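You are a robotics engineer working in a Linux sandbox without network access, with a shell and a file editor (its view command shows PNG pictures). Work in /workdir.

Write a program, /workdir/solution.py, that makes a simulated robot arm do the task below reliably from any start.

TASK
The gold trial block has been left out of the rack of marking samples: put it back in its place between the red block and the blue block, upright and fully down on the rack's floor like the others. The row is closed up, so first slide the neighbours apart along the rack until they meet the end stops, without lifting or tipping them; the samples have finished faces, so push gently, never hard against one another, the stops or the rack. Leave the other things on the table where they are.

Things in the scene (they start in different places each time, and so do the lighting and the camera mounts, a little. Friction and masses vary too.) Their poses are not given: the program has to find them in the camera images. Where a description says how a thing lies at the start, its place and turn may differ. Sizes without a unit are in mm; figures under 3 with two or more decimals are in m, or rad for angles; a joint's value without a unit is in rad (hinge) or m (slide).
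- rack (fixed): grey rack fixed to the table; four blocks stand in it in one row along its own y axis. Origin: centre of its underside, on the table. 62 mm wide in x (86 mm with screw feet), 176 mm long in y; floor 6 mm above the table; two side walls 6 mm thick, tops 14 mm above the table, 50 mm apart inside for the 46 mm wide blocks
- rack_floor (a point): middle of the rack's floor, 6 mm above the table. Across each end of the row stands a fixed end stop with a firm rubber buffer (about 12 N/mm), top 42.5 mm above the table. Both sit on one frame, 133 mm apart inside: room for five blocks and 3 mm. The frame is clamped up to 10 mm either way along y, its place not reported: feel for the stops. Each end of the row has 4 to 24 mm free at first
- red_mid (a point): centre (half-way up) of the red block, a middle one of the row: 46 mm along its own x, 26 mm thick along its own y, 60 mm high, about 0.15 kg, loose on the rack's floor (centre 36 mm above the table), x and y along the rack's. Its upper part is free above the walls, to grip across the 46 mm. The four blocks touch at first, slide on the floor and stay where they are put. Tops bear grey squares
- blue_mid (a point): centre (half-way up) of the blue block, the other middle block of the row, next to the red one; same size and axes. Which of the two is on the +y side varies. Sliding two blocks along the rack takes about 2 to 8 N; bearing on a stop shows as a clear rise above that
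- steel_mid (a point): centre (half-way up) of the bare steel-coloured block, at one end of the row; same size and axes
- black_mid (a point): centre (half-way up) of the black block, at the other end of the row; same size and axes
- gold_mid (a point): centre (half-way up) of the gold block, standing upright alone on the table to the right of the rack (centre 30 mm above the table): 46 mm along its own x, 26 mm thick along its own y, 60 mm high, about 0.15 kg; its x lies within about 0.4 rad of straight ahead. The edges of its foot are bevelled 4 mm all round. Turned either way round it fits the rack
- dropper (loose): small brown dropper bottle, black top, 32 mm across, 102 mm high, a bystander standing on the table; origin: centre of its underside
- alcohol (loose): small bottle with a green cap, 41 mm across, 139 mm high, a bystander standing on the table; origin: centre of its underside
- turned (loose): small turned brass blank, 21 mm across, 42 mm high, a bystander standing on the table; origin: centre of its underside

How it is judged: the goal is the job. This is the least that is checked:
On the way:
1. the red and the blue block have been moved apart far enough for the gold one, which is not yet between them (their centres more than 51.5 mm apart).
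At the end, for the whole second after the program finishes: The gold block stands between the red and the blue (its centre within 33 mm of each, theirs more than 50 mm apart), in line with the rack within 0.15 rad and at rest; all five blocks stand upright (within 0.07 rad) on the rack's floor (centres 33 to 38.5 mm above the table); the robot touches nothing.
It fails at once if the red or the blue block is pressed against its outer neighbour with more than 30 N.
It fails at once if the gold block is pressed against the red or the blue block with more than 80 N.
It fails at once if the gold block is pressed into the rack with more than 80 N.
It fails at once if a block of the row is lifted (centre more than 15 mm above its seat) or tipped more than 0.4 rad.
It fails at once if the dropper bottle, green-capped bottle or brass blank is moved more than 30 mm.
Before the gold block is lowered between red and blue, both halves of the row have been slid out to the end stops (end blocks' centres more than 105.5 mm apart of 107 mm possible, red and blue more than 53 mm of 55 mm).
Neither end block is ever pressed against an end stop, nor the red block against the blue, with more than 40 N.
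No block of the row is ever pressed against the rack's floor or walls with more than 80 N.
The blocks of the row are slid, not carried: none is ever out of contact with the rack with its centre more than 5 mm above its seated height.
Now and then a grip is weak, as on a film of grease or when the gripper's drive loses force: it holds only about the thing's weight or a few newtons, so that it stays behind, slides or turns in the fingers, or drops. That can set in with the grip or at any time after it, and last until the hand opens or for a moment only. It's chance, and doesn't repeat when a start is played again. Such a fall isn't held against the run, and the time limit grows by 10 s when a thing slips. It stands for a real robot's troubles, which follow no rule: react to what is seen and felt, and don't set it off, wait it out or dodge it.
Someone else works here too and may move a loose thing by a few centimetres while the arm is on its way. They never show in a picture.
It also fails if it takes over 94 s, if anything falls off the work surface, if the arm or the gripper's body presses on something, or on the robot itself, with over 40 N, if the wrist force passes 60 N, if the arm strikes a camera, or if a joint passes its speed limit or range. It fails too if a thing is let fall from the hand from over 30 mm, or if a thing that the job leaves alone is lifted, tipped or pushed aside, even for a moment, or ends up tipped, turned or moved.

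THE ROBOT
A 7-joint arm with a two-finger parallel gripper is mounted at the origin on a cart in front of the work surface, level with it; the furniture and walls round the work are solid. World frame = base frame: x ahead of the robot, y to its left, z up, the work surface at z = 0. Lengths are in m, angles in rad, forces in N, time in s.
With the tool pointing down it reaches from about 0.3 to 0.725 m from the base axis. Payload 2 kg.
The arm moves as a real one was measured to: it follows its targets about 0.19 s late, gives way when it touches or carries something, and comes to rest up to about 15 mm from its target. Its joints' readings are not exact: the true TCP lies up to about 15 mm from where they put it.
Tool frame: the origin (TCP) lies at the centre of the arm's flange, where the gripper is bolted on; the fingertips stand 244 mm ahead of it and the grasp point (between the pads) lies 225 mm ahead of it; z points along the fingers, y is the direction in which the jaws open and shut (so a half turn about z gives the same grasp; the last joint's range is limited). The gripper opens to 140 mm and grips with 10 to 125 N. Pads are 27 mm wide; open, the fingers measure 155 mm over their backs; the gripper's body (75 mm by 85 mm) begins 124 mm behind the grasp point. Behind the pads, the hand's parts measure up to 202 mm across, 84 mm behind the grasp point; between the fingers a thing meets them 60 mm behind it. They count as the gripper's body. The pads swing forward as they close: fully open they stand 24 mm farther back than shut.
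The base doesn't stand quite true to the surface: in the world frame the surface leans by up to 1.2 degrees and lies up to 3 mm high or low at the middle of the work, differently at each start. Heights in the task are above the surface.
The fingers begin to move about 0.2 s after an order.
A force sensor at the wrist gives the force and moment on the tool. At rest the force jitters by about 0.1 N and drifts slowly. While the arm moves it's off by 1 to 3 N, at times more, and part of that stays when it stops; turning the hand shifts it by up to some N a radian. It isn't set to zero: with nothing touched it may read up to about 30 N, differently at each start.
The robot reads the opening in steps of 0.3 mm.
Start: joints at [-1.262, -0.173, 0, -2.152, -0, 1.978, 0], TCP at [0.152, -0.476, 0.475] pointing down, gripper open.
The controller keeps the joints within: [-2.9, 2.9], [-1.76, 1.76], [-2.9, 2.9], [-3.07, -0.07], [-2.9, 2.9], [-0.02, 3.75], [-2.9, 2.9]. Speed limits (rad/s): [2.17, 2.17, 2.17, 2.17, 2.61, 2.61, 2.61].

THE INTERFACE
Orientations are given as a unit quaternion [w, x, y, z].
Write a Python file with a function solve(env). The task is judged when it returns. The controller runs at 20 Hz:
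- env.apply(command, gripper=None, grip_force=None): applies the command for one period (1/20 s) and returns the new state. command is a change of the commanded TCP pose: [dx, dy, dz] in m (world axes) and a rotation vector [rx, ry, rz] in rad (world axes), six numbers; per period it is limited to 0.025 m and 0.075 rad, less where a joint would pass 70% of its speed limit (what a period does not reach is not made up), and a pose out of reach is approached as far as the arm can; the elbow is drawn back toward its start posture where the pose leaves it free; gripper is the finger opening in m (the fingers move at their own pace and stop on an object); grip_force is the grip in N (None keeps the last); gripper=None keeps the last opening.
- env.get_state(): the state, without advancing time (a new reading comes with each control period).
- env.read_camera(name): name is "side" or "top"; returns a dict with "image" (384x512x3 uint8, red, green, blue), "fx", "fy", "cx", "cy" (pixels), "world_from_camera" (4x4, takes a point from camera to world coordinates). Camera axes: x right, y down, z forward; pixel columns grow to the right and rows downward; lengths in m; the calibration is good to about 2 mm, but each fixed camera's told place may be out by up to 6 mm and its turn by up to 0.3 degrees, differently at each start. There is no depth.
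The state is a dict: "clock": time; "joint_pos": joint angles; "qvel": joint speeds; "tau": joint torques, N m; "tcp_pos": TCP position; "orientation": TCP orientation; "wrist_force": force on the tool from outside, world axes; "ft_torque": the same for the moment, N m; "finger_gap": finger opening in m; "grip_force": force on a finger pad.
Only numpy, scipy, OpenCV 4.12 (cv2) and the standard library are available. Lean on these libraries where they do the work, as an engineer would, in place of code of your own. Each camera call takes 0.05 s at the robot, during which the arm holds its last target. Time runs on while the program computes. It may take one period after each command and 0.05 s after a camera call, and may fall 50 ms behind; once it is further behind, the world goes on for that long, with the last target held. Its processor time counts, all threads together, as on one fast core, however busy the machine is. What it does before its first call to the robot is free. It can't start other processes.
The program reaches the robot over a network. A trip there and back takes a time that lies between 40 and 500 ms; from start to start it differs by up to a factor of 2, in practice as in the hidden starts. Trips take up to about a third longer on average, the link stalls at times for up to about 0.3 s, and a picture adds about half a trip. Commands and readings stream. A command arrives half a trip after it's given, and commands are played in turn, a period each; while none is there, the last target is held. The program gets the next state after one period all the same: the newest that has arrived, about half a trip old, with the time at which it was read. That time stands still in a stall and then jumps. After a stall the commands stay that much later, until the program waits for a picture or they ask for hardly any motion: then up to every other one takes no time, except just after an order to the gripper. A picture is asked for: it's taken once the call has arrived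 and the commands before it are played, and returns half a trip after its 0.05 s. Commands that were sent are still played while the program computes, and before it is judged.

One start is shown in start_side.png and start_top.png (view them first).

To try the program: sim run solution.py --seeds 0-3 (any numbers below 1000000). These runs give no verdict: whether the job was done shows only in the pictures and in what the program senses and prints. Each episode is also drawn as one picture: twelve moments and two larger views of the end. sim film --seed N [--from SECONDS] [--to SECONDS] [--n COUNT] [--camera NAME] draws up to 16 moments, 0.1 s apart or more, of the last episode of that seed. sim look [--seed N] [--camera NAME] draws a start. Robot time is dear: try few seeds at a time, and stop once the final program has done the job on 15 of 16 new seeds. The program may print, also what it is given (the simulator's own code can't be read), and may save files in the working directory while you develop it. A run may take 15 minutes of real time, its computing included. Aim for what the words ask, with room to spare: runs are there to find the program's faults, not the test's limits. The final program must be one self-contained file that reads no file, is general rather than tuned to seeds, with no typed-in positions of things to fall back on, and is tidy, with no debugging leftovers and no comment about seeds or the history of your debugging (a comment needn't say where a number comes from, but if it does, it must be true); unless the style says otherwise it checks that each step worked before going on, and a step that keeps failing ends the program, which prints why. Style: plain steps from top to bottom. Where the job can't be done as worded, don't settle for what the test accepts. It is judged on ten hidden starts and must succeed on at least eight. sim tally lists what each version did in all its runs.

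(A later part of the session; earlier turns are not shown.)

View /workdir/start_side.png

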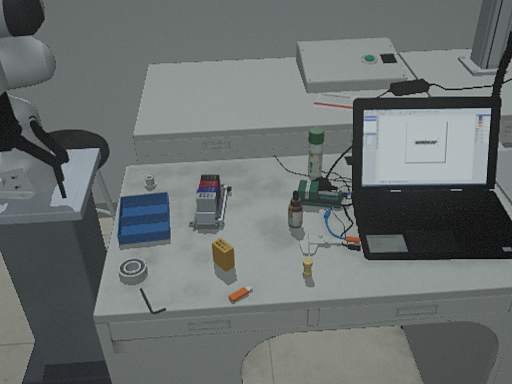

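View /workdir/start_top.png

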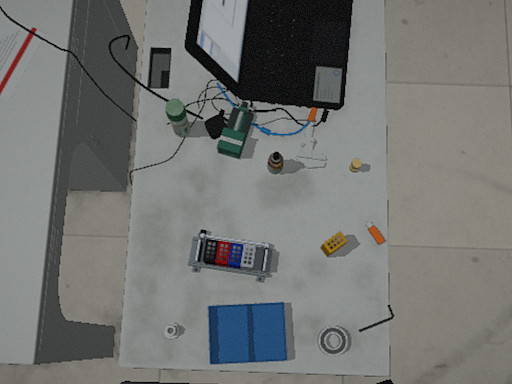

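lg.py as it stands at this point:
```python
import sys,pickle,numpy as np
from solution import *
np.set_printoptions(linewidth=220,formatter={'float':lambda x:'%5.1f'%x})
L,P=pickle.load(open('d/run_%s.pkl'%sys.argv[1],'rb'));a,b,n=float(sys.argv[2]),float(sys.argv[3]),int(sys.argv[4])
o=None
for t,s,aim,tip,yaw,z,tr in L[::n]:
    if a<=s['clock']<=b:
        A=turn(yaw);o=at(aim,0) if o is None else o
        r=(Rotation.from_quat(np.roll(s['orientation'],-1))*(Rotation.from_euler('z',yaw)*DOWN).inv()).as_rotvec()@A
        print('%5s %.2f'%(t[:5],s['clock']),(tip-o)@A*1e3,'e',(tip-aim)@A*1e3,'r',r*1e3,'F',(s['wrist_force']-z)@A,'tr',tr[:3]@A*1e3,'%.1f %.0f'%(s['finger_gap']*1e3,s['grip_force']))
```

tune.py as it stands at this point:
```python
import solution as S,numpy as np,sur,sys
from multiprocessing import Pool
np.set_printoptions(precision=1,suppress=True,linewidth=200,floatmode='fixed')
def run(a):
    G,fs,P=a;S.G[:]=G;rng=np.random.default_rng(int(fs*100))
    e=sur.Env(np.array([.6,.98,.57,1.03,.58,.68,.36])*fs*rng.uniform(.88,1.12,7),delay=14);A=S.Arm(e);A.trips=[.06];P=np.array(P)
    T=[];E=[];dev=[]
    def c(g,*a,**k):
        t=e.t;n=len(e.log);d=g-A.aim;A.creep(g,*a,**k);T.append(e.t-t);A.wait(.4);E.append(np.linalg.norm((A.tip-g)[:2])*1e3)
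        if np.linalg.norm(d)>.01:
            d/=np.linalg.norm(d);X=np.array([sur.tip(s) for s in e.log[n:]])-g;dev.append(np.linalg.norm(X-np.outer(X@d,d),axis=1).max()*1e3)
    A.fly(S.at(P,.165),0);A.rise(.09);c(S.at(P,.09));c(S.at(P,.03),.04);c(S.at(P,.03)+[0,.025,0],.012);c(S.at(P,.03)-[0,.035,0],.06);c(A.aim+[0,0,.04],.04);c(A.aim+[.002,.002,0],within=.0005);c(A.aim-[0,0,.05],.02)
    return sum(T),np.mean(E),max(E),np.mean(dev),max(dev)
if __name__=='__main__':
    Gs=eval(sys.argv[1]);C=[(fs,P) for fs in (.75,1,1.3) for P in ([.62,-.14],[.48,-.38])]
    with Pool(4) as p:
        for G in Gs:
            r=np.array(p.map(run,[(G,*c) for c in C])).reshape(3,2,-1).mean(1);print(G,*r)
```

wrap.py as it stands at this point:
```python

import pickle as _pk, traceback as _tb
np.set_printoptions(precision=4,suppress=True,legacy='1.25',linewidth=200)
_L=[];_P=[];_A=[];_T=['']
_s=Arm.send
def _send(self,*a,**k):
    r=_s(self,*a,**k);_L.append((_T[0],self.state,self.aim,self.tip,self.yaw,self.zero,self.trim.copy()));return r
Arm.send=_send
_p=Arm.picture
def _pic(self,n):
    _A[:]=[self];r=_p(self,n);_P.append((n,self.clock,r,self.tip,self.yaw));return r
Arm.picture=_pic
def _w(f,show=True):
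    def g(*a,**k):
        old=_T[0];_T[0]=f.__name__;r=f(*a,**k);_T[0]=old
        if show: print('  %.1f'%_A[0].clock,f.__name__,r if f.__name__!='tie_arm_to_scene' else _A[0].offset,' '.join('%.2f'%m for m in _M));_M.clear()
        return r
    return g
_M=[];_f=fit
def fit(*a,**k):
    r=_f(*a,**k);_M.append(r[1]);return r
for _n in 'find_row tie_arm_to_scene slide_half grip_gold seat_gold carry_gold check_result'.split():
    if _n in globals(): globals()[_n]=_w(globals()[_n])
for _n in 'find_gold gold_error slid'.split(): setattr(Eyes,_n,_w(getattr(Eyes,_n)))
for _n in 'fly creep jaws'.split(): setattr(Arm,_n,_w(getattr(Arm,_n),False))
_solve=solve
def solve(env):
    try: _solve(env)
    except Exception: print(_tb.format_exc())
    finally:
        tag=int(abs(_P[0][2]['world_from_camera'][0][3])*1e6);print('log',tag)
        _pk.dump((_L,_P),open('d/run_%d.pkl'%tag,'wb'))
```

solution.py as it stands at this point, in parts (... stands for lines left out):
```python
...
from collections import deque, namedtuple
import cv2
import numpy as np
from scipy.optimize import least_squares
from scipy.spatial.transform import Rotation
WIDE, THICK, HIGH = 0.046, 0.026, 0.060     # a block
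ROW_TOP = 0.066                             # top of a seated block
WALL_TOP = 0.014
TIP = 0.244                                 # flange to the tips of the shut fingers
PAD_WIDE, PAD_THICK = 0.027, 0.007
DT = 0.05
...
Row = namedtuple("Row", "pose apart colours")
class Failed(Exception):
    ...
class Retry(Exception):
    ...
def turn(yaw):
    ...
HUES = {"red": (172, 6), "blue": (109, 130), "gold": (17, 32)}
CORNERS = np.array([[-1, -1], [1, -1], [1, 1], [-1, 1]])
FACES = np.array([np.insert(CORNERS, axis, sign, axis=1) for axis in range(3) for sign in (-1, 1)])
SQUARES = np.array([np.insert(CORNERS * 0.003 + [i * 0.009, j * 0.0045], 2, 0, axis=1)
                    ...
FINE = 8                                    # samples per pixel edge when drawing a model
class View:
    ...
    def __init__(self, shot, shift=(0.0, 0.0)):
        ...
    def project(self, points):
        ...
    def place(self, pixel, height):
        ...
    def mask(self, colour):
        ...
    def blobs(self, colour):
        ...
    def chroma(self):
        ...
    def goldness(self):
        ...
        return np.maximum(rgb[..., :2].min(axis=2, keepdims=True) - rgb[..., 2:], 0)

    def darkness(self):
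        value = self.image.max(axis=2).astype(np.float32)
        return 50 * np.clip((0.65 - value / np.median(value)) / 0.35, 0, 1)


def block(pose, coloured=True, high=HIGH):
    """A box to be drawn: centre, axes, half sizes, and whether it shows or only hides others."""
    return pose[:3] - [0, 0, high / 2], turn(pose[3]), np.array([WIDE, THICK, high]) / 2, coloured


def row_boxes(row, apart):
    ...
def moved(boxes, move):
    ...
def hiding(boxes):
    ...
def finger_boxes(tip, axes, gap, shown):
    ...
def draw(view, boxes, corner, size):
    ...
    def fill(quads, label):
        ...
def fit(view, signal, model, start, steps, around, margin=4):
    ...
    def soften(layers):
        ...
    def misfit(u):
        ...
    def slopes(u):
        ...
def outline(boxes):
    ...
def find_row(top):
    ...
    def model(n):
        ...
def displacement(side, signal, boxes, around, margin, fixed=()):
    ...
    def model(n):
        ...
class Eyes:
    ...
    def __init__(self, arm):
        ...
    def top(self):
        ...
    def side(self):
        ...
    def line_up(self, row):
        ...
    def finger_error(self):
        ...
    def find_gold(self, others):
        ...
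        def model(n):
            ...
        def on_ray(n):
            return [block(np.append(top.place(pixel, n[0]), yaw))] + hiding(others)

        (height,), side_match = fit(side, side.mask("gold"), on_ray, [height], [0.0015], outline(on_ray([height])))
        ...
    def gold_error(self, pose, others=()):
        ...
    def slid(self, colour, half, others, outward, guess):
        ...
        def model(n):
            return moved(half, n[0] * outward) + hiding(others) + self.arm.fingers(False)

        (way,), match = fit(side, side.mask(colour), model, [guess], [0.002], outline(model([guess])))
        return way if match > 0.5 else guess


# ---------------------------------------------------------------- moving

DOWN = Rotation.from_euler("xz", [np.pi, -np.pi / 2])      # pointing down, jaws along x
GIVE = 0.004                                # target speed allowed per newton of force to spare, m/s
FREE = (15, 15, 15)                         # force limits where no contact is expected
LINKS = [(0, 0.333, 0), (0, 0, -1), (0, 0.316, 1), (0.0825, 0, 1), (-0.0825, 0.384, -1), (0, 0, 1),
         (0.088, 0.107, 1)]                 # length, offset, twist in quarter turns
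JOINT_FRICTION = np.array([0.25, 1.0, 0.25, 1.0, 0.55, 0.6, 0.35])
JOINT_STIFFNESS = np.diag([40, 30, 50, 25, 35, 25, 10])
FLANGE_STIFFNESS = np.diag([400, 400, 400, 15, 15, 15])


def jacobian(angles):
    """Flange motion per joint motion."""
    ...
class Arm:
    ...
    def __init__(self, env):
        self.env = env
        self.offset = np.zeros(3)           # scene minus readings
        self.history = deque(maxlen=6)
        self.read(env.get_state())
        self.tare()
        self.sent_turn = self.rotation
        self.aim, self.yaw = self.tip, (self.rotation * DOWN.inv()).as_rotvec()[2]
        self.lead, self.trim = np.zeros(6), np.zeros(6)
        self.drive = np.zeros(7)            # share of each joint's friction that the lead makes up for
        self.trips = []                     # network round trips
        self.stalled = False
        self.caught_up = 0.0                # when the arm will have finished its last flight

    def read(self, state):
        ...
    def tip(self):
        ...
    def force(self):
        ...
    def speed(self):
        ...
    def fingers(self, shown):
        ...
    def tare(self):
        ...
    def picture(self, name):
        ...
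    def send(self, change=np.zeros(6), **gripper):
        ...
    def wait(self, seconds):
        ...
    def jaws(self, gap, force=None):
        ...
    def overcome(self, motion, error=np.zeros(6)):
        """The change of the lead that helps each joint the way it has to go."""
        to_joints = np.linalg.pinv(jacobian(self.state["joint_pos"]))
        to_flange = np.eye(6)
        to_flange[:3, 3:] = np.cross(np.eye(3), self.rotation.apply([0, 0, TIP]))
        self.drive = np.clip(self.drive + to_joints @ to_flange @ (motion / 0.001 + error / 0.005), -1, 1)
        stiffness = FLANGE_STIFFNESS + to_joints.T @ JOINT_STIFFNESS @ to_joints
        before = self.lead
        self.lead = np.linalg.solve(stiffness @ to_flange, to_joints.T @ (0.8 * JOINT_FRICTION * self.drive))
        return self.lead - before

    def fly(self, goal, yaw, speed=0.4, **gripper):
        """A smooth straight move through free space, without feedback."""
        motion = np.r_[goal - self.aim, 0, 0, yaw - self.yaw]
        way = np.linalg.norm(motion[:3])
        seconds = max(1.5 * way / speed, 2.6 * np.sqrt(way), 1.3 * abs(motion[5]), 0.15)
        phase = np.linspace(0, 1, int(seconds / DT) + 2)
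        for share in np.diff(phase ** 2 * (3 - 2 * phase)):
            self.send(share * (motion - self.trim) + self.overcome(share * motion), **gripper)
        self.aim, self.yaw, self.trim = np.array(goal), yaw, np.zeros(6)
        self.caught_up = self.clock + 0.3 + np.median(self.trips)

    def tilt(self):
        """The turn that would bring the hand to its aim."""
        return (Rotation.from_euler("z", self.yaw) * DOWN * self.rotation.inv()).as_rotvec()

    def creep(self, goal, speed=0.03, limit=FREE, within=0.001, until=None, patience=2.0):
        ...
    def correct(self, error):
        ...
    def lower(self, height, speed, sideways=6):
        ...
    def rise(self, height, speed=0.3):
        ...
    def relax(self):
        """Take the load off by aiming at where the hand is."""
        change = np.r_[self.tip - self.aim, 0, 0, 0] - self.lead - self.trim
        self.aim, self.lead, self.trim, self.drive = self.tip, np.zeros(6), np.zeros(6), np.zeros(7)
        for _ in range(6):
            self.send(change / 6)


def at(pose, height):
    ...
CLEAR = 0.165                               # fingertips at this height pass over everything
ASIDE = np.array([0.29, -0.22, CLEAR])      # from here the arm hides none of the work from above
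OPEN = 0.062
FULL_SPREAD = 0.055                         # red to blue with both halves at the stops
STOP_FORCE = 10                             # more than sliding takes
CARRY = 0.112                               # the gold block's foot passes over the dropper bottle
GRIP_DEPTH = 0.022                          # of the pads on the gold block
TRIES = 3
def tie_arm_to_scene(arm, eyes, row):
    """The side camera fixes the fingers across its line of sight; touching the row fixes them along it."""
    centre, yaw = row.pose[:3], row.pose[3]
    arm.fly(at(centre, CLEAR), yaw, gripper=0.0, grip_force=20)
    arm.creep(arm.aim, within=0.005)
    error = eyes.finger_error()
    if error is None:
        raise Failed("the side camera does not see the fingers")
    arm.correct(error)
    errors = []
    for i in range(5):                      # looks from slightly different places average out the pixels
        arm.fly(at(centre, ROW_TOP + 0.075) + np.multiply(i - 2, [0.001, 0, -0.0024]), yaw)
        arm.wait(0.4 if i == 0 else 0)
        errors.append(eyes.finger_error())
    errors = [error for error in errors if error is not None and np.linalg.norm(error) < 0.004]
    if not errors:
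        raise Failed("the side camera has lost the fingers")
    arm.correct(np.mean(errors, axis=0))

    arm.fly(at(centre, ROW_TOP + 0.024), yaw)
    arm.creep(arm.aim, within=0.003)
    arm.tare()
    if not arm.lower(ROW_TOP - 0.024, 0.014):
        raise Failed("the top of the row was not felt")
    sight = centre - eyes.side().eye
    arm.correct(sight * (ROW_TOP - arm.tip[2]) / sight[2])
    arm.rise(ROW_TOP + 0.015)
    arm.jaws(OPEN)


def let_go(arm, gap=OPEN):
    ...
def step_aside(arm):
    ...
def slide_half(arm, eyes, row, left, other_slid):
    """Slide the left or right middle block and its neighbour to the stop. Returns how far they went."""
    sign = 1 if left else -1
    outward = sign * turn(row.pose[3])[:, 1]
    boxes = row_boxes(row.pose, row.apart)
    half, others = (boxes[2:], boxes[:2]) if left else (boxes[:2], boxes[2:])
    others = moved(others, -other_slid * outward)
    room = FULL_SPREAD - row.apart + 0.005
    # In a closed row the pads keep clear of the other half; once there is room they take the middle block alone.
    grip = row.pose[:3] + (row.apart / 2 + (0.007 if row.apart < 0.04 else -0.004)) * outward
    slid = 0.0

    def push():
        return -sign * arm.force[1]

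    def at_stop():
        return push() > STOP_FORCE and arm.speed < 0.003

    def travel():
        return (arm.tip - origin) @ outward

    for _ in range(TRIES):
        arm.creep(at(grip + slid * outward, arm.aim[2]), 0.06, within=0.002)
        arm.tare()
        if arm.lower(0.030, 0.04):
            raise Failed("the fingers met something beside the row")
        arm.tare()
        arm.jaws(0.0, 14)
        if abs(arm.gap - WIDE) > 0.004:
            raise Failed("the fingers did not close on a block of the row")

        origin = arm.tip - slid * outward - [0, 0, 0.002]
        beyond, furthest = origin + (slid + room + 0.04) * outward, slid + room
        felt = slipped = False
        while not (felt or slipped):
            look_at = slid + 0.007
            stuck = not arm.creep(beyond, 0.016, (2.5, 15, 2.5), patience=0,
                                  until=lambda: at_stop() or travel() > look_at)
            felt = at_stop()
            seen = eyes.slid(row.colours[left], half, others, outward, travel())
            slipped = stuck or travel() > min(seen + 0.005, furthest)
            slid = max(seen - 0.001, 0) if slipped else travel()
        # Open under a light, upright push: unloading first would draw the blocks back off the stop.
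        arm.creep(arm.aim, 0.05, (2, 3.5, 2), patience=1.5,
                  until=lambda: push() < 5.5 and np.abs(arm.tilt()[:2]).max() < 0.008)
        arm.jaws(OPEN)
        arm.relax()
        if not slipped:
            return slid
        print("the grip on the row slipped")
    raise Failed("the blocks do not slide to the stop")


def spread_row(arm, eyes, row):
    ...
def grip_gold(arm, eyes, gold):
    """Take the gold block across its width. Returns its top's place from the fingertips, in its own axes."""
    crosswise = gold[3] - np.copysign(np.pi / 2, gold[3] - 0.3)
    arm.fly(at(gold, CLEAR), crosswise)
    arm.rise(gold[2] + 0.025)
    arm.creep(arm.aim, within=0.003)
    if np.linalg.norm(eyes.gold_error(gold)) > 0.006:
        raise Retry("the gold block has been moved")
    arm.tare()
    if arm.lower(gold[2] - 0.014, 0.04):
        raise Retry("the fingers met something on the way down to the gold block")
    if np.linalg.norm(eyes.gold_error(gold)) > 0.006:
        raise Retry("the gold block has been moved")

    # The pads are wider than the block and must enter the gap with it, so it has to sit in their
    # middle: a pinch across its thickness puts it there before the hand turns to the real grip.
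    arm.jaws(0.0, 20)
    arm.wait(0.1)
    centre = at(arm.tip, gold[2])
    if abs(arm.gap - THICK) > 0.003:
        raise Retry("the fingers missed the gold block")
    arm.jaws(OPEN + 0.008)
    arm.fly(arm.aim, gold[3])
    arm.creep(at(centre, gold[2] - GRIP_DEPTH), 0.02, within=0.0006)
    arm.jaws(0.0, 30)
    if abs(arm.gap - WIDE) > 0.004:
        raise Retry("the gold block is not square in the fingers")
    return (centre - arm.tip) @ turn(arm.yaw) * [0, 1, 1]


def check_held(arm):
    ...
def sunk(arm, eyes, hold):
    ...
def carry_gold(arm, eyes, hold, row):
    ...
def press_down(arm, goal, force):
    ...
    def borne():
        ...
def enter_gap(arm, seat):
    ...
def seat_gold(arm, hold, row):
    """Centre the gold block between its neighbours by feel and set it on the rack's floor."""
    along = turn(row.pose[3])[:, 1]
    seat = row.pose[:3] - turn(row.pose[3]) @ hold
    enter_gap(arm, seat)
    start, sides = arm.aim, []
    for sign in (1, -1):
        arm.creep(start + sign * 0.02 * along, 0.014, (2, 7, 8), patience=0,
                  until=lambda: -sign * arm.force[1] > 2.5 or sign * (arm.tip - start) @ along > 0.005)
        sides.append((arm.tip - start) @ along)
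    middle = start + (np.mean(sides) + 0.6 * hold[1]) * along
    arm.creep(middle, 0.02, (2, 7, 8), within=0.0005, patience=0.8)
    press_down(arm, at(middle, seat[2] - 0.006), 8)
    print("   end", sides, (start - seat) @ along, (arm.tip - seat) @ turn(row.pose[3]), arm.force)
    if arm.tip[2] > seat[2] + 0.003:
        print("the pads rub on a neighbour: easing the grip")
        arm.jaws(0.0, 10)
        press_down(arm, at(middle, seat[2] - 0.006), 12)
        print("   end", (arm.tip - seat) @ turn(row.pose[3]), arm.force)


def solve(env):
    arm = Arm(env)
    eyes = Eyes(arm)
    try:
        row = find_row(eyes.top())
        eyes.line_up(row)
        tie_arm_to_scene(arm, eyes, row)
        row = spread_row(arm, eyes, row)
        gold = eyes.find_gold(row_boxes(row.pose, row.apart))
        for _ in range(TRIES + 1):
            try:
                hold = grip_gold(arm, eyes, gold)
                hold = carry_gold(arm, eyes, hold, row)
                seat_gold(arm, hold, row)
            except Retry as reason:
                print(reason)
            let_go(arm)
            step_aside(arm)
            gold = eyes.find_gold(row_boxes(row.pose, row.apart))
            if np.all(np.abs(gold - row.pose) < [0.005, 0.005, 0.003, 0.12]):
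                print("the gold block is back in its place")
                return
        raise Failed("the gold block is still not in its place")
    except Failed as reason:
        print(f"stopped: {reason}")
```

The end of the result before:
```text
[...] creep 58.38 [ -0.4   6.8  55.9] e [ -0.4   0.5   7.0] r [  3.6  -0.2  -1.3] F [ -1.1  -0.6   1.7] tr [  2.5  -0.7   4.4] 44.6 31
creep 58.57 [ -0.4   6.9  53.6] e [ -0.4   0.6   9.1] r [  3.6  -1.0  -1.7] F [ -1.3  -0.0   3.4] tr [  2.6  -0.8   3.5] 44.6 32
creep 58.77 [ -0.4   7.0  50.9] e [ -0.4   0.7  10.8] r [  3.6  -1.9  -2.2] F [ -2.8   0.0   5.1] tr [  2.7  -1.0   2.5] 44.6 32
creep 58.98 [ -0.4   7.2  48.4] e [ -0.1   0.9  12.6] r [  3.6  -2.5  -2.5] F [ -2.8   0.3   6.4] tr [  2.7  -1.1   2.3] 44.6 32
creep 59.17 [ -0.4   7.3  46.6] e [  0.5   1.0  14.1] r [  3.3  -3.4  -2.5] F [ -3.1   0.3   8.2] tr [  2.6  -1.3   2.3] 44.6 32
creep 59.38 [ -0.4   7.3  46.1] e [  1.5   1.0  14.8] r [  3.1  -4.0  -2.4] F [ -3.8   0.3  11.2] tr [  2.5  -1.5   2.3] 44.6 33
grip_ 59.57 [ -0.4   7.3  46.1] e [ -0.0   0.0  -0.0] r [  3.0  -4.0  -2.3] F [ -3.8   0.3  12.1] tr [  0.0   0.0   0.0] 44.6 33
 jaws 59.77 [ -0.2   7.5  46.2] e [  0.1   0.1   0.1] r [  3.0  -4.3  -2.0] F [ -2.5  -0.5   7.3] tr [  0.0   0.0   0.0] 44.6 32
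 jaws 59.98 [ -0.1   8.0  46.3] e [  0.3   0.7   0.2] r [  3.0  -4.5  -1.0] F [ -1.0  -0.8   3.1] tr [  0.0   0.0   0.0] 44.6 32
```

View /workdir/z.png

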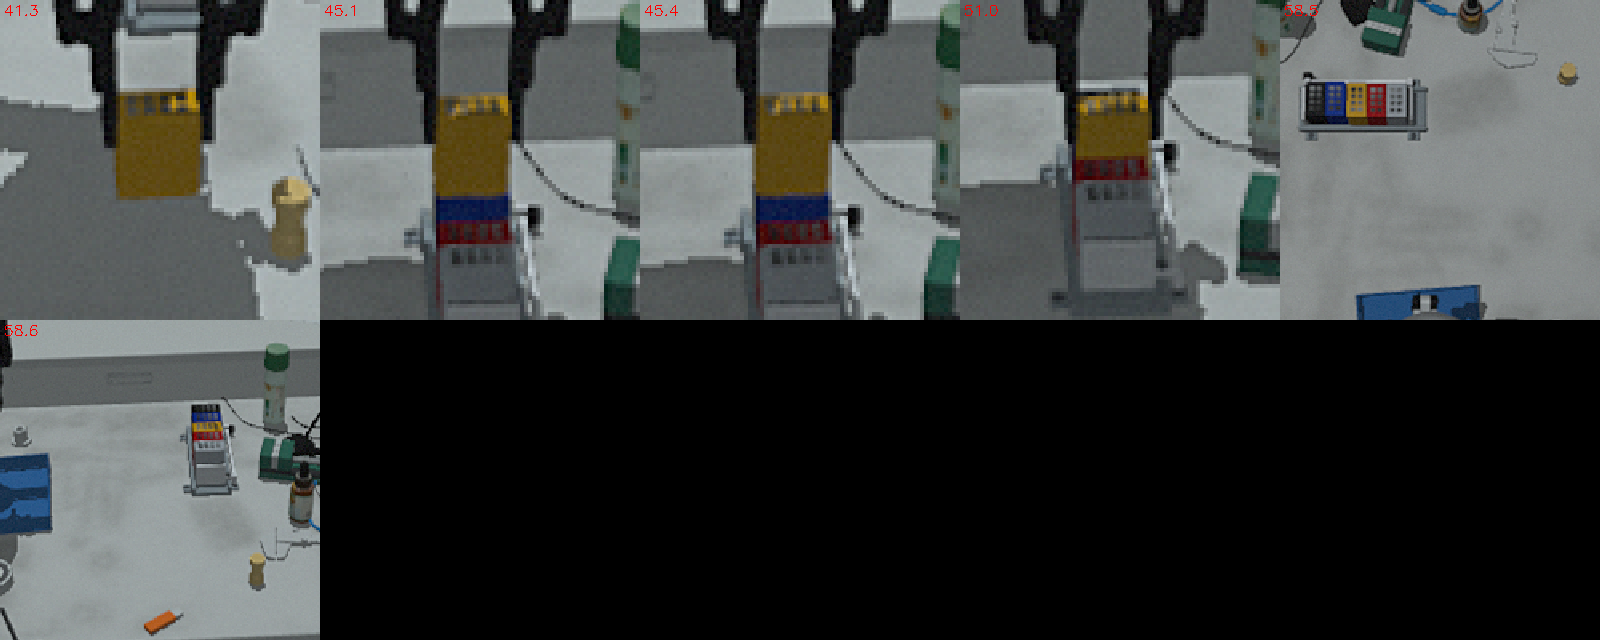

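```bash
cd /workdir; python3 - <<'E'
import pickle
from solution import *
np.set_printoptions(linewidth=220,formatter={'float':lambda x:'%6.1f'%x})
for tag in ('326470','347937','307253','300385'):
    L,P=pickle.load(open('d/run_%s.pkl'%tag,'rb'));print(tag);z0=None;k=0
    for t,s,aim,tip,yaw,z,tr in L:
        if z0 is None or (z!=z0).any(): z0=z;m0=np.array(s['ft_torque'])
        A=turn(yaw);F=(s['wrist_force']-z)@A;M=(s['ft_torque']-m0)@A
        r=(Rotation.from_quat(np.roll(s['orientation'],-1))*(Rotation.from_euler('z',yaw)*DOWN).inv()).as_rotvec()@A
        if 10<s['clock']<26 and abs(F[1])>2.8:
            k+=1
            if k%8==1: print('%.1f'%s['clock'],F,'x of contact %.1f'%(M[2]/F[1]*1e3),'lever %.0f'%(M[0]/F[1]*1e3),r*1e3)
E
```

```text
326470
14.2 [  -0.1   -2.9    1.3] x of contact 0.7 lever 321 [  -2.7   -2.4   -0.6]
14.6 [  -0.0   -6.3    1.4] x of contact -1.8 lever 324 [  -4.9   -4.1   -3.9]
15.0 [   0.0  -10.5    0.9] x of contact -1.8 lever 330 [  -8.0   -4.4   -7.5]
15.6 [   1.0   -9.5    0.3] x of contact -2.6 lever 318 [ -11.7   -3.9   -8.7]
15.9 [   3.1   -5.1   -1.0] x of contact 12.6 lever 350 [ -11.9   -3.8   -3.5]
16.4 [  -0.3   -3.4    2.2] x of contact 2.8 lever 328 [  -7.3   -4.6    1.4]
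21.5 [  -1.6    4.0    0.3] x of contact 6.8 lever 318 [   2.6    4.8    2.2]
21.9 [  -2.6    8.0    2.7] x of contact 3.6 lever 319 [   8.9    2.6    4.5]
22.7 [  -2.4   11.7    2.3] x of contact -0.4 lever 323 [  18.0    8.2    7.4]
23.1 [  -2.7    8.3    2.6] x of contact -2.6 lever 330 [  18.4    8.3    6.2]
23.5 [  -0.6    3.8    0.8] x of contact 8.8 lever 321 [  15.4    3.9   -1.0]
23.9 [  -0.8    3.4    1.4] x of contact 5.3 lever 320 [   9.0    2.9   -1.1]
24.6 [  -0.7    3.4    0.7] x of contact 6.5 lever 334 [   7.1    3.3   -1.0]
347937
14.0 [   0.4   -3.2    0.9] x of contact -12.1 lever 346 [  -3.3   -2.7    1.3]
14.4 [  -0.1   -6.6    0.7] x of contact -1.2 lever 359 [  -6.5   -6.1   -3.6]
14.8 [   0.5  -11.1   -0.8] x of contact -1.2 lever 359 [  -8.5   -5.1   -7.8]
15.3 [   1.8   -9.5   -1.9] x of contact -1.0 lever 353 [ -11.2   -4.2   -9.1]
15.9 [  -1.1   -4.0    1.4] x of contact 7.2 lever 342 [ -11.3   -4.0    1.8]
16.3 [  -0.8   -3.5    1.7] x of contact 0.1 lever 340 [  -7.3   -3.3    1.8]
21.5 [  -0.7    5.1    0.7] x of contact 3.5 lever 323 [   6.8    5.5    2.1]
21.9 [  -1.7    9.1    2.4] x of contact -7.8 lever 330 [  10.0    3.6    4.4]
22.6 [  -3.1    9.5    2.7] x of contact -14.9 lever 324 [  14.0    7.2    4.8]
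23.1 [   0.5    4.7   -0.1] x of contact -10.3 lever 275 [  13.7    6.3    1.9]
23.5 [   0.3    2.9    0.0] x of contact -4.4 lever 262 [   8.8    1.0   -1.0]
307253
13.8 [  -0.8   -3.0    1.1] x of contact -17.2 lever 278 [  -1.6   -0.9    0.1]
14.2 [  -2.1   -6.5    3.1] x of contact -13.7 lever 328 [  -2.3   -1.1   -3.6]
14.6 [  -1.3  -10.7    1.7] x of contact -7.3 lever 346 [  -3.6   -0.4   -8.4]
15.2 [  -1.4   -7.8    0.6] x of contact -16.4 lever 348 [  -5.4    0.1  -11.0]
15.6 [   0.5   -4.4   -1.4] x of contact 5.1 lever 357 [  -5.5    0.1   -2.2]
21.0 [  -3.1    4.3    4.1] x of contact 0.7 lever 357 [   4.5    1.3    1.7]
21.4 [  -0.8    9.0    0.2] x of contact 5.4 lever 338 [   5.4    1.7    9.1]
21.9 [   0.1   10.1   -1.0] x of contact -3.0 lever 350 [  10.4    2.1    8.8]
22.3 [   2.0    5.6   -3.5] x of contact 5.3 lever 343 [  10.6    2.3    3.1]
22.7 [   1.5    3.6   -1.9] x of contact 15.5 lever 376 [   9.9    1.7   -2.1]
23.1 [   1.0    3.8   -1.3] x of contact 15.6 lever 349 [   6.6    1.7   -1.9]
300385
14.5 [  -0.2   -2.9    1.1] x of contact 0.1 lever 347 [  -4.5   -4.4   -0.8]
14.9 [  -0.3   -7.5    0.1] x of contact 5.8 lever 349 [  -5.9   -6.9   -7.0]
15.5 [   0.3  -12.2   -0.8] x of contact 6.0 lever 352 [  -7.8   -6.2  -11.8]
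15.9 [   2.6   -8.0   -2.9] x of contact 8.6 lever 342 [  -8.1   -6.1  -11.7]
16.3 [  -0.9   -3.2    2.5] x of contact 10.1 lever 296 [  -7.8   -4.4    1.1]
21.7 [  -0.8    4.5    1.3] x of contact 2.5 lever 314 [   7.3    4.5    0.2]
22.1 [  -1.9    8.9    2.7] x of contact -1.7 lever 321 [   8.5    3.4    5.9]
22.7 [  -2.7   11.6    3.7] x of contact -3.2 lever 324 [  18.6    9.2    6.5]
23.1 [  -0.7    6.4    1.8] x of contact -5.2 lever 306 [  19.2    9.7    2.2]
23.5 [   0.2    2.9   -1.0] x of contact 13.6 lever 295 [  11.5   -0.1   -2.7]
23.9 [   0.2    3.4   -0.6] x of contact 11.7 lever 272 [   7.9    0.2   -1.9]
```

```bash
cd /workdir; python3 lg.py 347937 38.5 42 3; python3 - <<'E'
s=open('solution.py').read()
a='''        self.drive = np.clip(self.drive + to_joints @ to_flange @ (motion / 0.001 + error / 0.005), -1, 1)
'''
assert a in s
s=s.replace(a,'''        urge = np.where(np.abs(self.state["qvel"]) < G[0], G[1], G[2])      # stuck joints are urged harder
        wanted = to_joints @ to_flange
        self.drive = np.clip(self.drive + 1000 * wanted @ motion + urge * (wanted @ error), -1, 1)
''').replace("DT = 0.05\n","DT = 0.05\nG = [0,0,0]\n")
open('soltune.py','w').write(s)
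E
sed -i 's/import solution as S/import soltune as S/; s/(.75,1,1.3)/(.5,.8,1.1)/' tune.py;  OMP_NUM_THREADS=1 python3 tune.py "[[1,200,200],[1,80,80],[.005,200,20],[.005,200,0],[.005,120,20],[.01,200,20],[.005,300,30]]"
```

```text
creep 38.58 [  1.3  -0.6  26.3] e [  1.3  -0.6  -2.4] r [ -4.0  -1.7  -0.1] F [ -0.4   0.3  -0.4] tr [ -1.6   0.3   0.4] 61.9 0
creep 38.73 [  1.1  -0.5  26.4] e [  1.1  -0.5  -3.3] r [ -3.7  -0.9   0.7] F [ -0.3   0.2   0.1] tr [ -1.7   0.3   0.6] 61.9 0
creep 38.88 [  1.4  -0.6  27.2] e [  1.4  -0.6  -2.7] r [ -3.4  -0.3   0.8] F [ -0.2   0.4  -0.1] tr [ -1.8   0.4   1.0] 61.9 0
 jaws 39.03 [  1.5  -0.6  27.7] e [  1.5  -0.6  -2.2] r [ -3.3  -0.3   0.8] F [ -0.2   0.5   0.1] tr [ -1.8   0.4   1.0] 61.9 0
 jaws 39.18 [  1.4  -0.6  28.1] e [  1.4  -0.6  -1.8] r [ -3.3  -0.2   0.8] F [ -0.0   0.3   0.3] tr [ -1.8   0.4   1.0] 57.8 0
 jaws 39.33 [  1.1  -0.5  28.9] e [  1.1  -0.5  -1.0] r [ -2.7   0.6   0.9] F [ -0.4   0.7  -1.9] tr [ -1.8   0.4   1.0] 45.5 15
creep 39.48 [  0.7  -0.3  28.7] e [  0.6   0.5  -1.1] r [ -2.1   1.9   0.9] F [ -0.3   0.3  -0.5] tr [ -1.9   0.4   1.0] 45.5 16
creep 39.63 [  0.7  -0.3  28.7] e [  0.6   2.9  -1.0] r [ -2.1   1.9   0.9] F [ -0.0   0.3  -0.5] tr [ -1.9   0.4   1.1] 45.5 16
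creep 39.78 [  0.5  -0.7  28.7] e [  0.4   4.9  -0.8] r [ -2.1   1.9   0.9] F [ -0.4   0.9  -0.7] tr [ -2.0   0.1   1.3] 45.5 16
creep 39.85 [  0.2  -1.3  28.8] e [  0.1   6.7  -0.6] r [ -2.1   1.9   0.9] F [ -0.5   1.3  -0.6] tr [ -1.9  -0.4   1.3] 45.5 16
creep 40.33 [ -0.4  -5.4  29.2] e [ -0.6   5.0   0.0] r [ -1.3   3.5   0.1] F [ -0.6   1.7  -0.1] tr [ -1.7  -0.2   1.3] 45.5 16
creep 40.48 [ -0.5  -6.5  29.3] e [ -0.6   6.3   0.2] r [ -1.3   3.5   0.0] F [ -0.6   2.0  -0.1] tr [ -1.7  -0.7   1.2] 45.5 16
 jaws 40.79 [ -0.5 -11.6  29.3] e [ -0.7   2.8   0.4] r [ -1.7   2.9  -0.1] F [  0.2   2.1   0.0] tr [ -1.6  -1.1   1.2] 45.5 16
 jaws 40.94 [ -0.5 -13.4  29.2] e [ -0.7   1.0   0.3] r [ -1.7   2.9  -0.3] F [ -0.3   1.5   0.8] tr [ -1.6  -1.1   1.2] 45.5 16
 jaws 41.09 [ -0.4 -14.0  29.3] e [ -0.6   0.3   0.4] r [ -1.8   2.6  -0.5] F [  0.2   0.5   0.2] tr [ -1.6  -1.1   1.2] 61.3 0
 jaws 41.24 [ -0.1 -15.6  29.7] e [ -0.3  -1.3   0.8] r [ -2.5   1.4  -1.1] F [ -0.2  -0.0  -0.0] tr [ -1.6  -1.1   1.2] 61.9 0
slide 41.39 [ -0.1 -16.2  29.7] e [ -0.0  -0.3  -0.0] r [ -2.6   1.1  -1.4] F [ -0.4   0.4   0.3] tr [  0.0   0.0   0.0] 61.9 0
slide 41.54 [ -0.1 -16.2  29.7] e [ -0.0  -0.3  -0.1] r [ -2.6   1.2  -1.4] F [ -0.5   0.5   0.6] tr [  0.0   0.0   0.0] 61.9 0
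creep 41.69 [ -0.1 -16.2  29.7] e [ -0.1  -6.3  -0.1] r [ -2.6   1.2  -1.4] F [ -0.6   0.4   0.4] tr [  0.0   0.0   0.0] 61.9 0
creep 41.84 [ -0.1 -15.6  29.5] e [ -0.1 -12.3  -0.3] r [ -2.2   1.6  -0.7] F [ -0.5  -0.2   0.2] tr [  0.0   0.3   0.0] 61.9 0
creep 41.99 [ -0.0 -10.1  28.0] e [ -0.0  -8.6  -1.8] r [  0.6   4.4   2.7] F [ -0.4   0.8  -0.1] tr [  0.0   1.4   0.3] 61.9 0
[1, 200, 200] [17.7  1.9  3.0  2.9  3.3] [12.9  0.6  1.1  1.1  1.9] [12.6  0.8  2.0  2.4  3.2]
[1, 80, 80] [14.6  1.0  2.1  1.7  2.3] [13.3  0.7  1.3  1.1  1.6] [13.2  0.6  1.2  2.4  3.4]
[0.005, 200, 20] [14.8  1.2  2.1  2.3  2.6] [12.8  0.7  1.1  1.0  1.4] [12.6  0.6  1.3  2.3  3.3]
[0.005, 200, 0] [15.4  1.8  3.2  2.6  3.4] [12.6  0.7  1.0  1.2  1.6] [12.6  0.6  1.4  2.3  3.3]
[0.005, 120, 20] [14.4  1.5  3.1  2.4  3.6] [12.9  0.7  1.4  1.2  1.5] [12.6  0.5  1.3  2.3  3.3]
[0.01, 200, 20] [15.2  1.6  2.4  2.4  2.9] [12.6  0.7  1.0  1.0  1.4] [12.7  0.6  1.3  2.3  3.3]
[0.005, 300, 30] [14.8  1.9  3.1  2.7  3.5] [12.7  0.6  1.0  1.0  1.5] [12.4  0.6  1.1  2.2  3.3]
```

```bash
cd /workdir; python3 - <<'E'
s=open('soltune.py').read().replace("G = [0,0,0]\n","").replace("G[0], G[1], G[2]","0.005, 150, 25")
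def rep(a,b):
    global s
    assert a in s,a
    s=s.replace(a,b)
rep("0.55, 0.6, 0.35]","0.5, 0.6, 0.35]")
rep("def block(pose, coloured=True, high=HIGH):","def block(pose, coloured=True, high=HIGH - 0.0026):")
rep('''whether it shows or only hides others."""''','''whether it shows or only hides others.
    By default it is the gold block, less what its bevel takes off the outline."""''')
rep('''yaw))] + hiding(others)

        (height,), side_match = fit(side, side.mask("gold"), on_ray, [height], [0.0015], outline(on_ray([height])))''','''yaw))] + others

        around = outline(on_ray([height])[:1])
        (height,), side_match = fit(side, side.chroma(), on_ray, [height + 0.003], [0.0015], around)''')
rep("            if np.all(np.abs(gold - row.pose) < [0.005, 0.005, 0.003, 0.12]):","            if np.all(np.abs(gold - row.pose) < [0.005, 0.005, 0.01, 0.12]) and gold[2] < ROW_TOP + 0.003:")
rep("gold_error(gold)) > 0.006","gold_error(gold)) > 0.007")
rep("arm.jaws(0.0, 14)","arm.jaws(0.0, 25)")
rep("        self.trips = []  ","        self.leaning = 0.0\n        self.trips = []  ")
rep("self.aim, self.yaw, self.trim = np.array(goal), yaw, np.zeros(6)","self.aim, self.yaw, self.trim = np.array(goal), yaw, np.zeros(6)")
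rep('''        return (Rotation.from_euler("z", self.yaw) * DOWN * self.rotation.inv()).as_rotvec()
''','''        return (Rotation.from_euler("xz", [self.leaning, self.yaw]) * DOWN * self.rotation.inv()).as_rotvec()

    def lean(self, angle):
        """Lean the hand about the jaws' axis, until it relaxes."""
        change = np.r_[0, 0, 0, (angle - self.leaning) * turn(self.yaw)[:, 0]]
        self.leaning = angle
        self.trim += change
        self.send(change)
''')
rep("        for _ in range(6):\n            self.send(change / 6)","        self.leaning = 0.0\n        for _ in range(5):\n            self.send(change / 5)")
rep("        felt = slipped = False\n","        arm.lean(sign * 0.014)              # the wrist yields the other way, which would leave the feet short\n        felt = slipped = False\n")
rep("(0.007 if row.apart < 0.04 else -0.004))","max(0.007 - gap, -0.004))")
rep("    room = FULL_SPREAD - row.apart + 0.005\n","    gap, room = row.apart - THICK + other_slid, FULL_SPREAD - row.apart + 0.005\n")
rep("arm.correct(sight * (ROW_TOP - arm.tip[2]) / sight[2])","arm.correct(sight * (ROW_TOP + UNSEEN_TIP - arm.tip[2]) / sight[2])")
rep("TRIES = 3\n","UNSEEN_TIP = 0.0013                         # the fingers touch this far beyond where their outline ends\nTRIES = 3\n")
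a=s.index("    arm.creep(middle, 0.02");b=s.index("def solve")
s=s[:a]+'''    for aside in (0, 0.002, -0.002):
        arm.creep(middle + aside * along, 0.02, (2, 5, 12), within=0.0005, patience=0.8)
        press_down(arm, at(middle + aside * along, seat[2] - 0.006), 8)
        print("   end", np.round(sides,4), 'by %.1f'%(1e3*(np.mean(sides)+(start - seat) @ along-hold[1])), (arm.tip - seat) @ turn(row.pose[3]), arm.force)
        if arm.tip[2] < ROW_TOP - 0.003:
            break
        print("the fingertips catch on a neighbour")
        middle = at(middle, arm.tip[2] + 0.003)
    if arm.tip[2] > seat[2] + 0.003:        # the pads rub on a neighbour; a lighter grip lets them pass
        arm.jaws(0.0, 10)
        press_down(arm, at(arm.tip, seat[2] - 0.006), 12)
        print("   end", (arm.tip - seat) @ turn(row.pose[3]), arm.force)


'''+s[b:]
open('solution.py','w').write(s)
E
sed -i 's/gold_error slid/gold_error/' wrap.py
cat solution.py wrap.py > dbg.py; time sim run dbg.py --seeds 4-9 | grep -v find_row
```

```text
seed 4: ran (57.36 s, 0.98 s of it while the program computed)
  peaks (forces smoothed over 0.04 s; joint_speed as a share of its limit): {'wrist_N': 11.74, 'joint_speed': 0.46}
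  printed:
      9.8 tie_arm_to_scene [-0.0106  0.01   -0.0037] 0.93 0.99 0.98 0.98 0.98 0.99 0.99
      17.8 slide_half 0.022003801925988383 0.87 0.92 0.94
      23.6 slide_half 0.009832308297684077 0.86 0.86
    red and blue are 54.7 mm apart
      26.9 find_gold [ 0.4672 -0.3267  0.0596 -0.0331] 0.98 0.98 0.98 0.94
      30.5 gold_error [-0.0002  0.      0.0019] 0.91
      32.2 gold_error [-0.0002  0.      0.0016] 0.75
      38.4 grip_gold [-0.     -0.0013  0.0227] 
      39.2 gold_error [0.0039 0.     0.0035] 0.90
      43.6 gold_error [0.0004 0.     0.0041] 0.97
      43.6 carry_gold [-0.     -0.0013  0.0227] 
       end [ 0.0036 -0.0008] by 2.7 [-0.0007  0.0006 -0.0011] [0.2315 0.346  0.1152]
      52.0 seat_gold None 
      55.7 find_gold [ 0.5832 -0.1076  0.0671  0.0165] 0.99 0.99 0.99 0.97
    the gold block is back in its place
    log 343657
seed 5: ran (58.85 s, 0.97 s of it while the program computed)
  peaks (forces smoothed over 0.04 s; joint_speed as a share of its limit): {'wrist_N': 11.34, 'joint_speed': 0.49}
  printed:
      9.1 tie_arm_to_scene [-0.0063  0.0098 -0.0012] 0.94 0.99 0.94 0.95 0.97 0.97 0.96
      17.0 slide_half 0.013518510899519467 0.87 0.89
      25.0 slide_half 0.018755319397652268 0.86 0.91 0.90
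    red and blue are 54.8 mm apart
      28.2 find_gold [ 0.5767 -0.3966  0.0557 -0.0451] 0.97 0.97 0.97 0.94
      32.0 gold_error [0.0002 0.     0.0026] 0.94
      33.7 gold_error [0.0003 0.     0.0024] 0.78
      39.8 grip_gold [ 0.     -0.0005  0.0227] 
      40.7 gold_error [0.0028 0.     0.003 ] 0.95
      44.6 gold_error [0.0012 0.     0.0025] 0.96
      44.6 carry_gold [ 0.     -0.0005  0.0227] 
       end [ 0.0039 -0.0007] by 2.1 [-0.0007  0.0012 -0.0012] [-0.0295  0.2409  0.3693]
      53.3 seat_gold None 
      57.2 find_gold [ 0.6184 -0.2123  0.0666 -0.1142] 0.98 0.98 0.66 0.96
    the gold block is back in its place
    log 302899
seed 6: ran (58.54 s, 0.96 s of it while the program computed)
  peaks (forces smoothed over 0.04 s; joint_speed as a share of its limit): {'wrist_N': 12.34, 'joint_speed': 0.5}
  printed:
      9.7 tie_arm_to_scene [-0.0027  0.0097 -0.0039] 0.93 0.98 0.99 0.98 0.91 0.97 0.98
      18.2 slide_half 0.018738843845445968 0.84 0.91 0.91
      25.8 slide_half 0.013725831059971981 0.89 0.93
    red and blue are 54.8 mm apart
      29.1 find_gold [ 0.4819 -0.4357  0.0628 -0.7852] 0.99 0.99 0.99 0.95
      32.5 gold_error [-0.0009  0.      0.0021] 0.92
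      34.2 gold_error [-0.0012  0.      0.0021] 0.92
      39.7 grip_gold [ 0.     -0.0005  0.0221] 
      40.6 gold_error [ 0.0029  0.     -0.0007] 0.87
      44.8 gold_error [ 0.0005  0.     -0.0018] 0.95
      44.8 carry_gold [ 0.     -0.0005  0.0221] 
       end [0.0051 0.0021] by 4.1 [-0.0004  0.003   0.0014] [-1.9689  0.9281  8.6634]
      53.2 seat_gold None 
      56.9 find_gold [ 0.5817 -0.2451  0.0665 -0.0629] 0.60 0.99 0.52 0.95
    the gold block is back in its place
    log 329654
seed 7: ran (57.47 s, 0.99 s of it while the program computed)
  peaks (forces smoothed over 0.04 s; joint_speed as a share of its limit): {'wrist_N': 13.91, 'joint_speed': 0.49}
  printed:
      9.2 tie_arm_to_scene [-0.0036  0.0103 -0.0038] 0.94 0.96 0.97 0.98 0.98 0.97 0.98
      17.8 slide_half 0.023361605697602417 0.84 0.87 0.90
      24.1 slide_half 0.008190822030859872 0.83 0.86
    red and blue are 55.3 mm apart
      27.2 find_gold [ 0.4675 -0.4033  0.0564 -0.1651] 0.98 0.98 0.43 0.94
      31.1 gold_error [-0.0008  0.      0.0023] 0.90
      32.8 gold_error [-0.0008  0.      0.0022] 0.72
      38.6 grip_gold [-0.     -0.0002  0.0221] 
      39.4 gold_error [0.0042 0.     0.0012] 0.89
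      44.3 gold_error [ 0.0007  0.     -0.0004] 0.95
      44.3 carry_gold [-0.     -0.0002  0.0221] 
       end [0.0051 0.0034] by 4.4 [0.0001 0.0041 0.0108] [-2.107   1.7013  8.9551]
       end [0.0001 0.004  0.0107] [-3.1966  2.0672 12.3826]
      52.2 seat_gold None 
      55.8 find_gold [ 0.5308 -0.1315  0.0669 -0.1378] 0.99 0.99 0.56 0.95
    the gold block is back in its place
    log 314615
seed 8: ran (56.92 s, 0.97 s of it while the program computed)
  peaks (forces smoothed over 0.04 s; joint_speed as a share of its limit): {'wrist_N': 12.37, 'joint_speed': 0.51}; upsets: ['gold was moved 16 mm at 17.4 s']
  printed:
      8.8 tie_arm_to_scene [-0.0041  0.0086 -0.0014] 0.94 0.96 0.95 0.96 0.96 0.98 0.96
      16.5 slide_half 0.013166823040869987 0.87 0.91
      24.2 slide_half 0.01914034707081406 0.83 0.85 0.84
    red and blue are 54.5 mm apart
      27.4 find_gold [ 0.4765 -0.4147  0.0609  1.4489] 0.98 0.98 0.98 0.97
      30.4 gold_error [-0.0004  0.      0.0004] 0.93
      32.0 gold_error [-0.0003  0.      0.0005] 0.94
      37.2 grip_gold [0.     0.0014 0.0213] 
      38.0 gold_error [ 0.0012  0.     -0.    ] 0.88
      42.8 gold_error [0.     0.     0.0003] 0.95
      42.8 carry_gold [0.     0.0014 0.0213] 
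       end [ 0.0038 -0.    ] by 0.5 [0.001  0.0032 0.    ] [-2.2672  1.3472 10.4324]
      51.7 seat_gold None 
      55.3 find_gold [ 0.5412 -0.2474  0.0665  0.0334] 0.98 0.98 0.98 0.94
    the gold block is back in its place
    log 310695
seed 9: ran (62.05 s, 1.17 s of it while the program computed)
  peaks (forces smoothed over 0.04 s; joint_speed as a share of its limit): {'wrist_N': 12.27, 'joint_speed': 0.43}; upsets: ['gold was moved 22 mm at 27.3 s']
  printed:
      8.8 tie_arm_to_scene [ 0.0015  0.0108 -0.0004] 0.96 0.97 0.98 0.98 0.99 0.98 0.98
      16.5 slide_half 0.024056955657876283 0.75 0.86 0.91
      22.7 slide_half 0.0070795425005850815 0.82
    red and blue are 54.5 mm apart
      25.8 find_gold [ 0.4724 -0.4034  0.0616  0.4863] 0.18 0.99 0.99 0.97
      29.0 gold_error [-0.0216  0.     -0.008 ] 0.93
    the gold block has been moved
      32.3 find_gold [ 0.4534 -0.4141  0.0618  0.4889] 0.20 0.99 0.99 0.97
      35.2 gold_error [-0.0003  0.      0.0021] 0.91
      37.2 gold_error [0.0001 0.     0.0022] 0.83
      43.1 grip_gold [-0.      0.0014  0.0219] 
      43.9 gold_error [0.0029 0.     0.0028] 0.91
      48.6 gold_error [0.0002 0.     0.0033] 0.97
      48.6 carry_gold [-0.      0.0014  0.0219] 
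       end [ 0.0037 -0.0007] by 0.1 [-0.0004  0.0032 -0.0005] [0.3209 0.0826 0.2301]
      56.7 seat_gold None 
      60.4 find_gold [ 0.52   -0.0962  0.0666  0.1353] 0.99 0.99 0.99 0.97
    the gold block is back in its place
    log 318295
seed 4 drawn, picture: /workdir/pics/film_25_4.png
seed 5 drawn, picture: /workdir/pics/film_25_5.png
seed 6 drawn, picture: /workdir/pics/film_25_6.png
seed 7 drawn, picture: /workdir/pics/film_25_7.png
seed 8 drawn, picture: /workdir/pics/film_25_8.png
seed 9 drawn, picture: /workdir/pics/film_25_9.png
6 run

real	3m51.927s
user	0m0.040s
sys	0m0.007s
```

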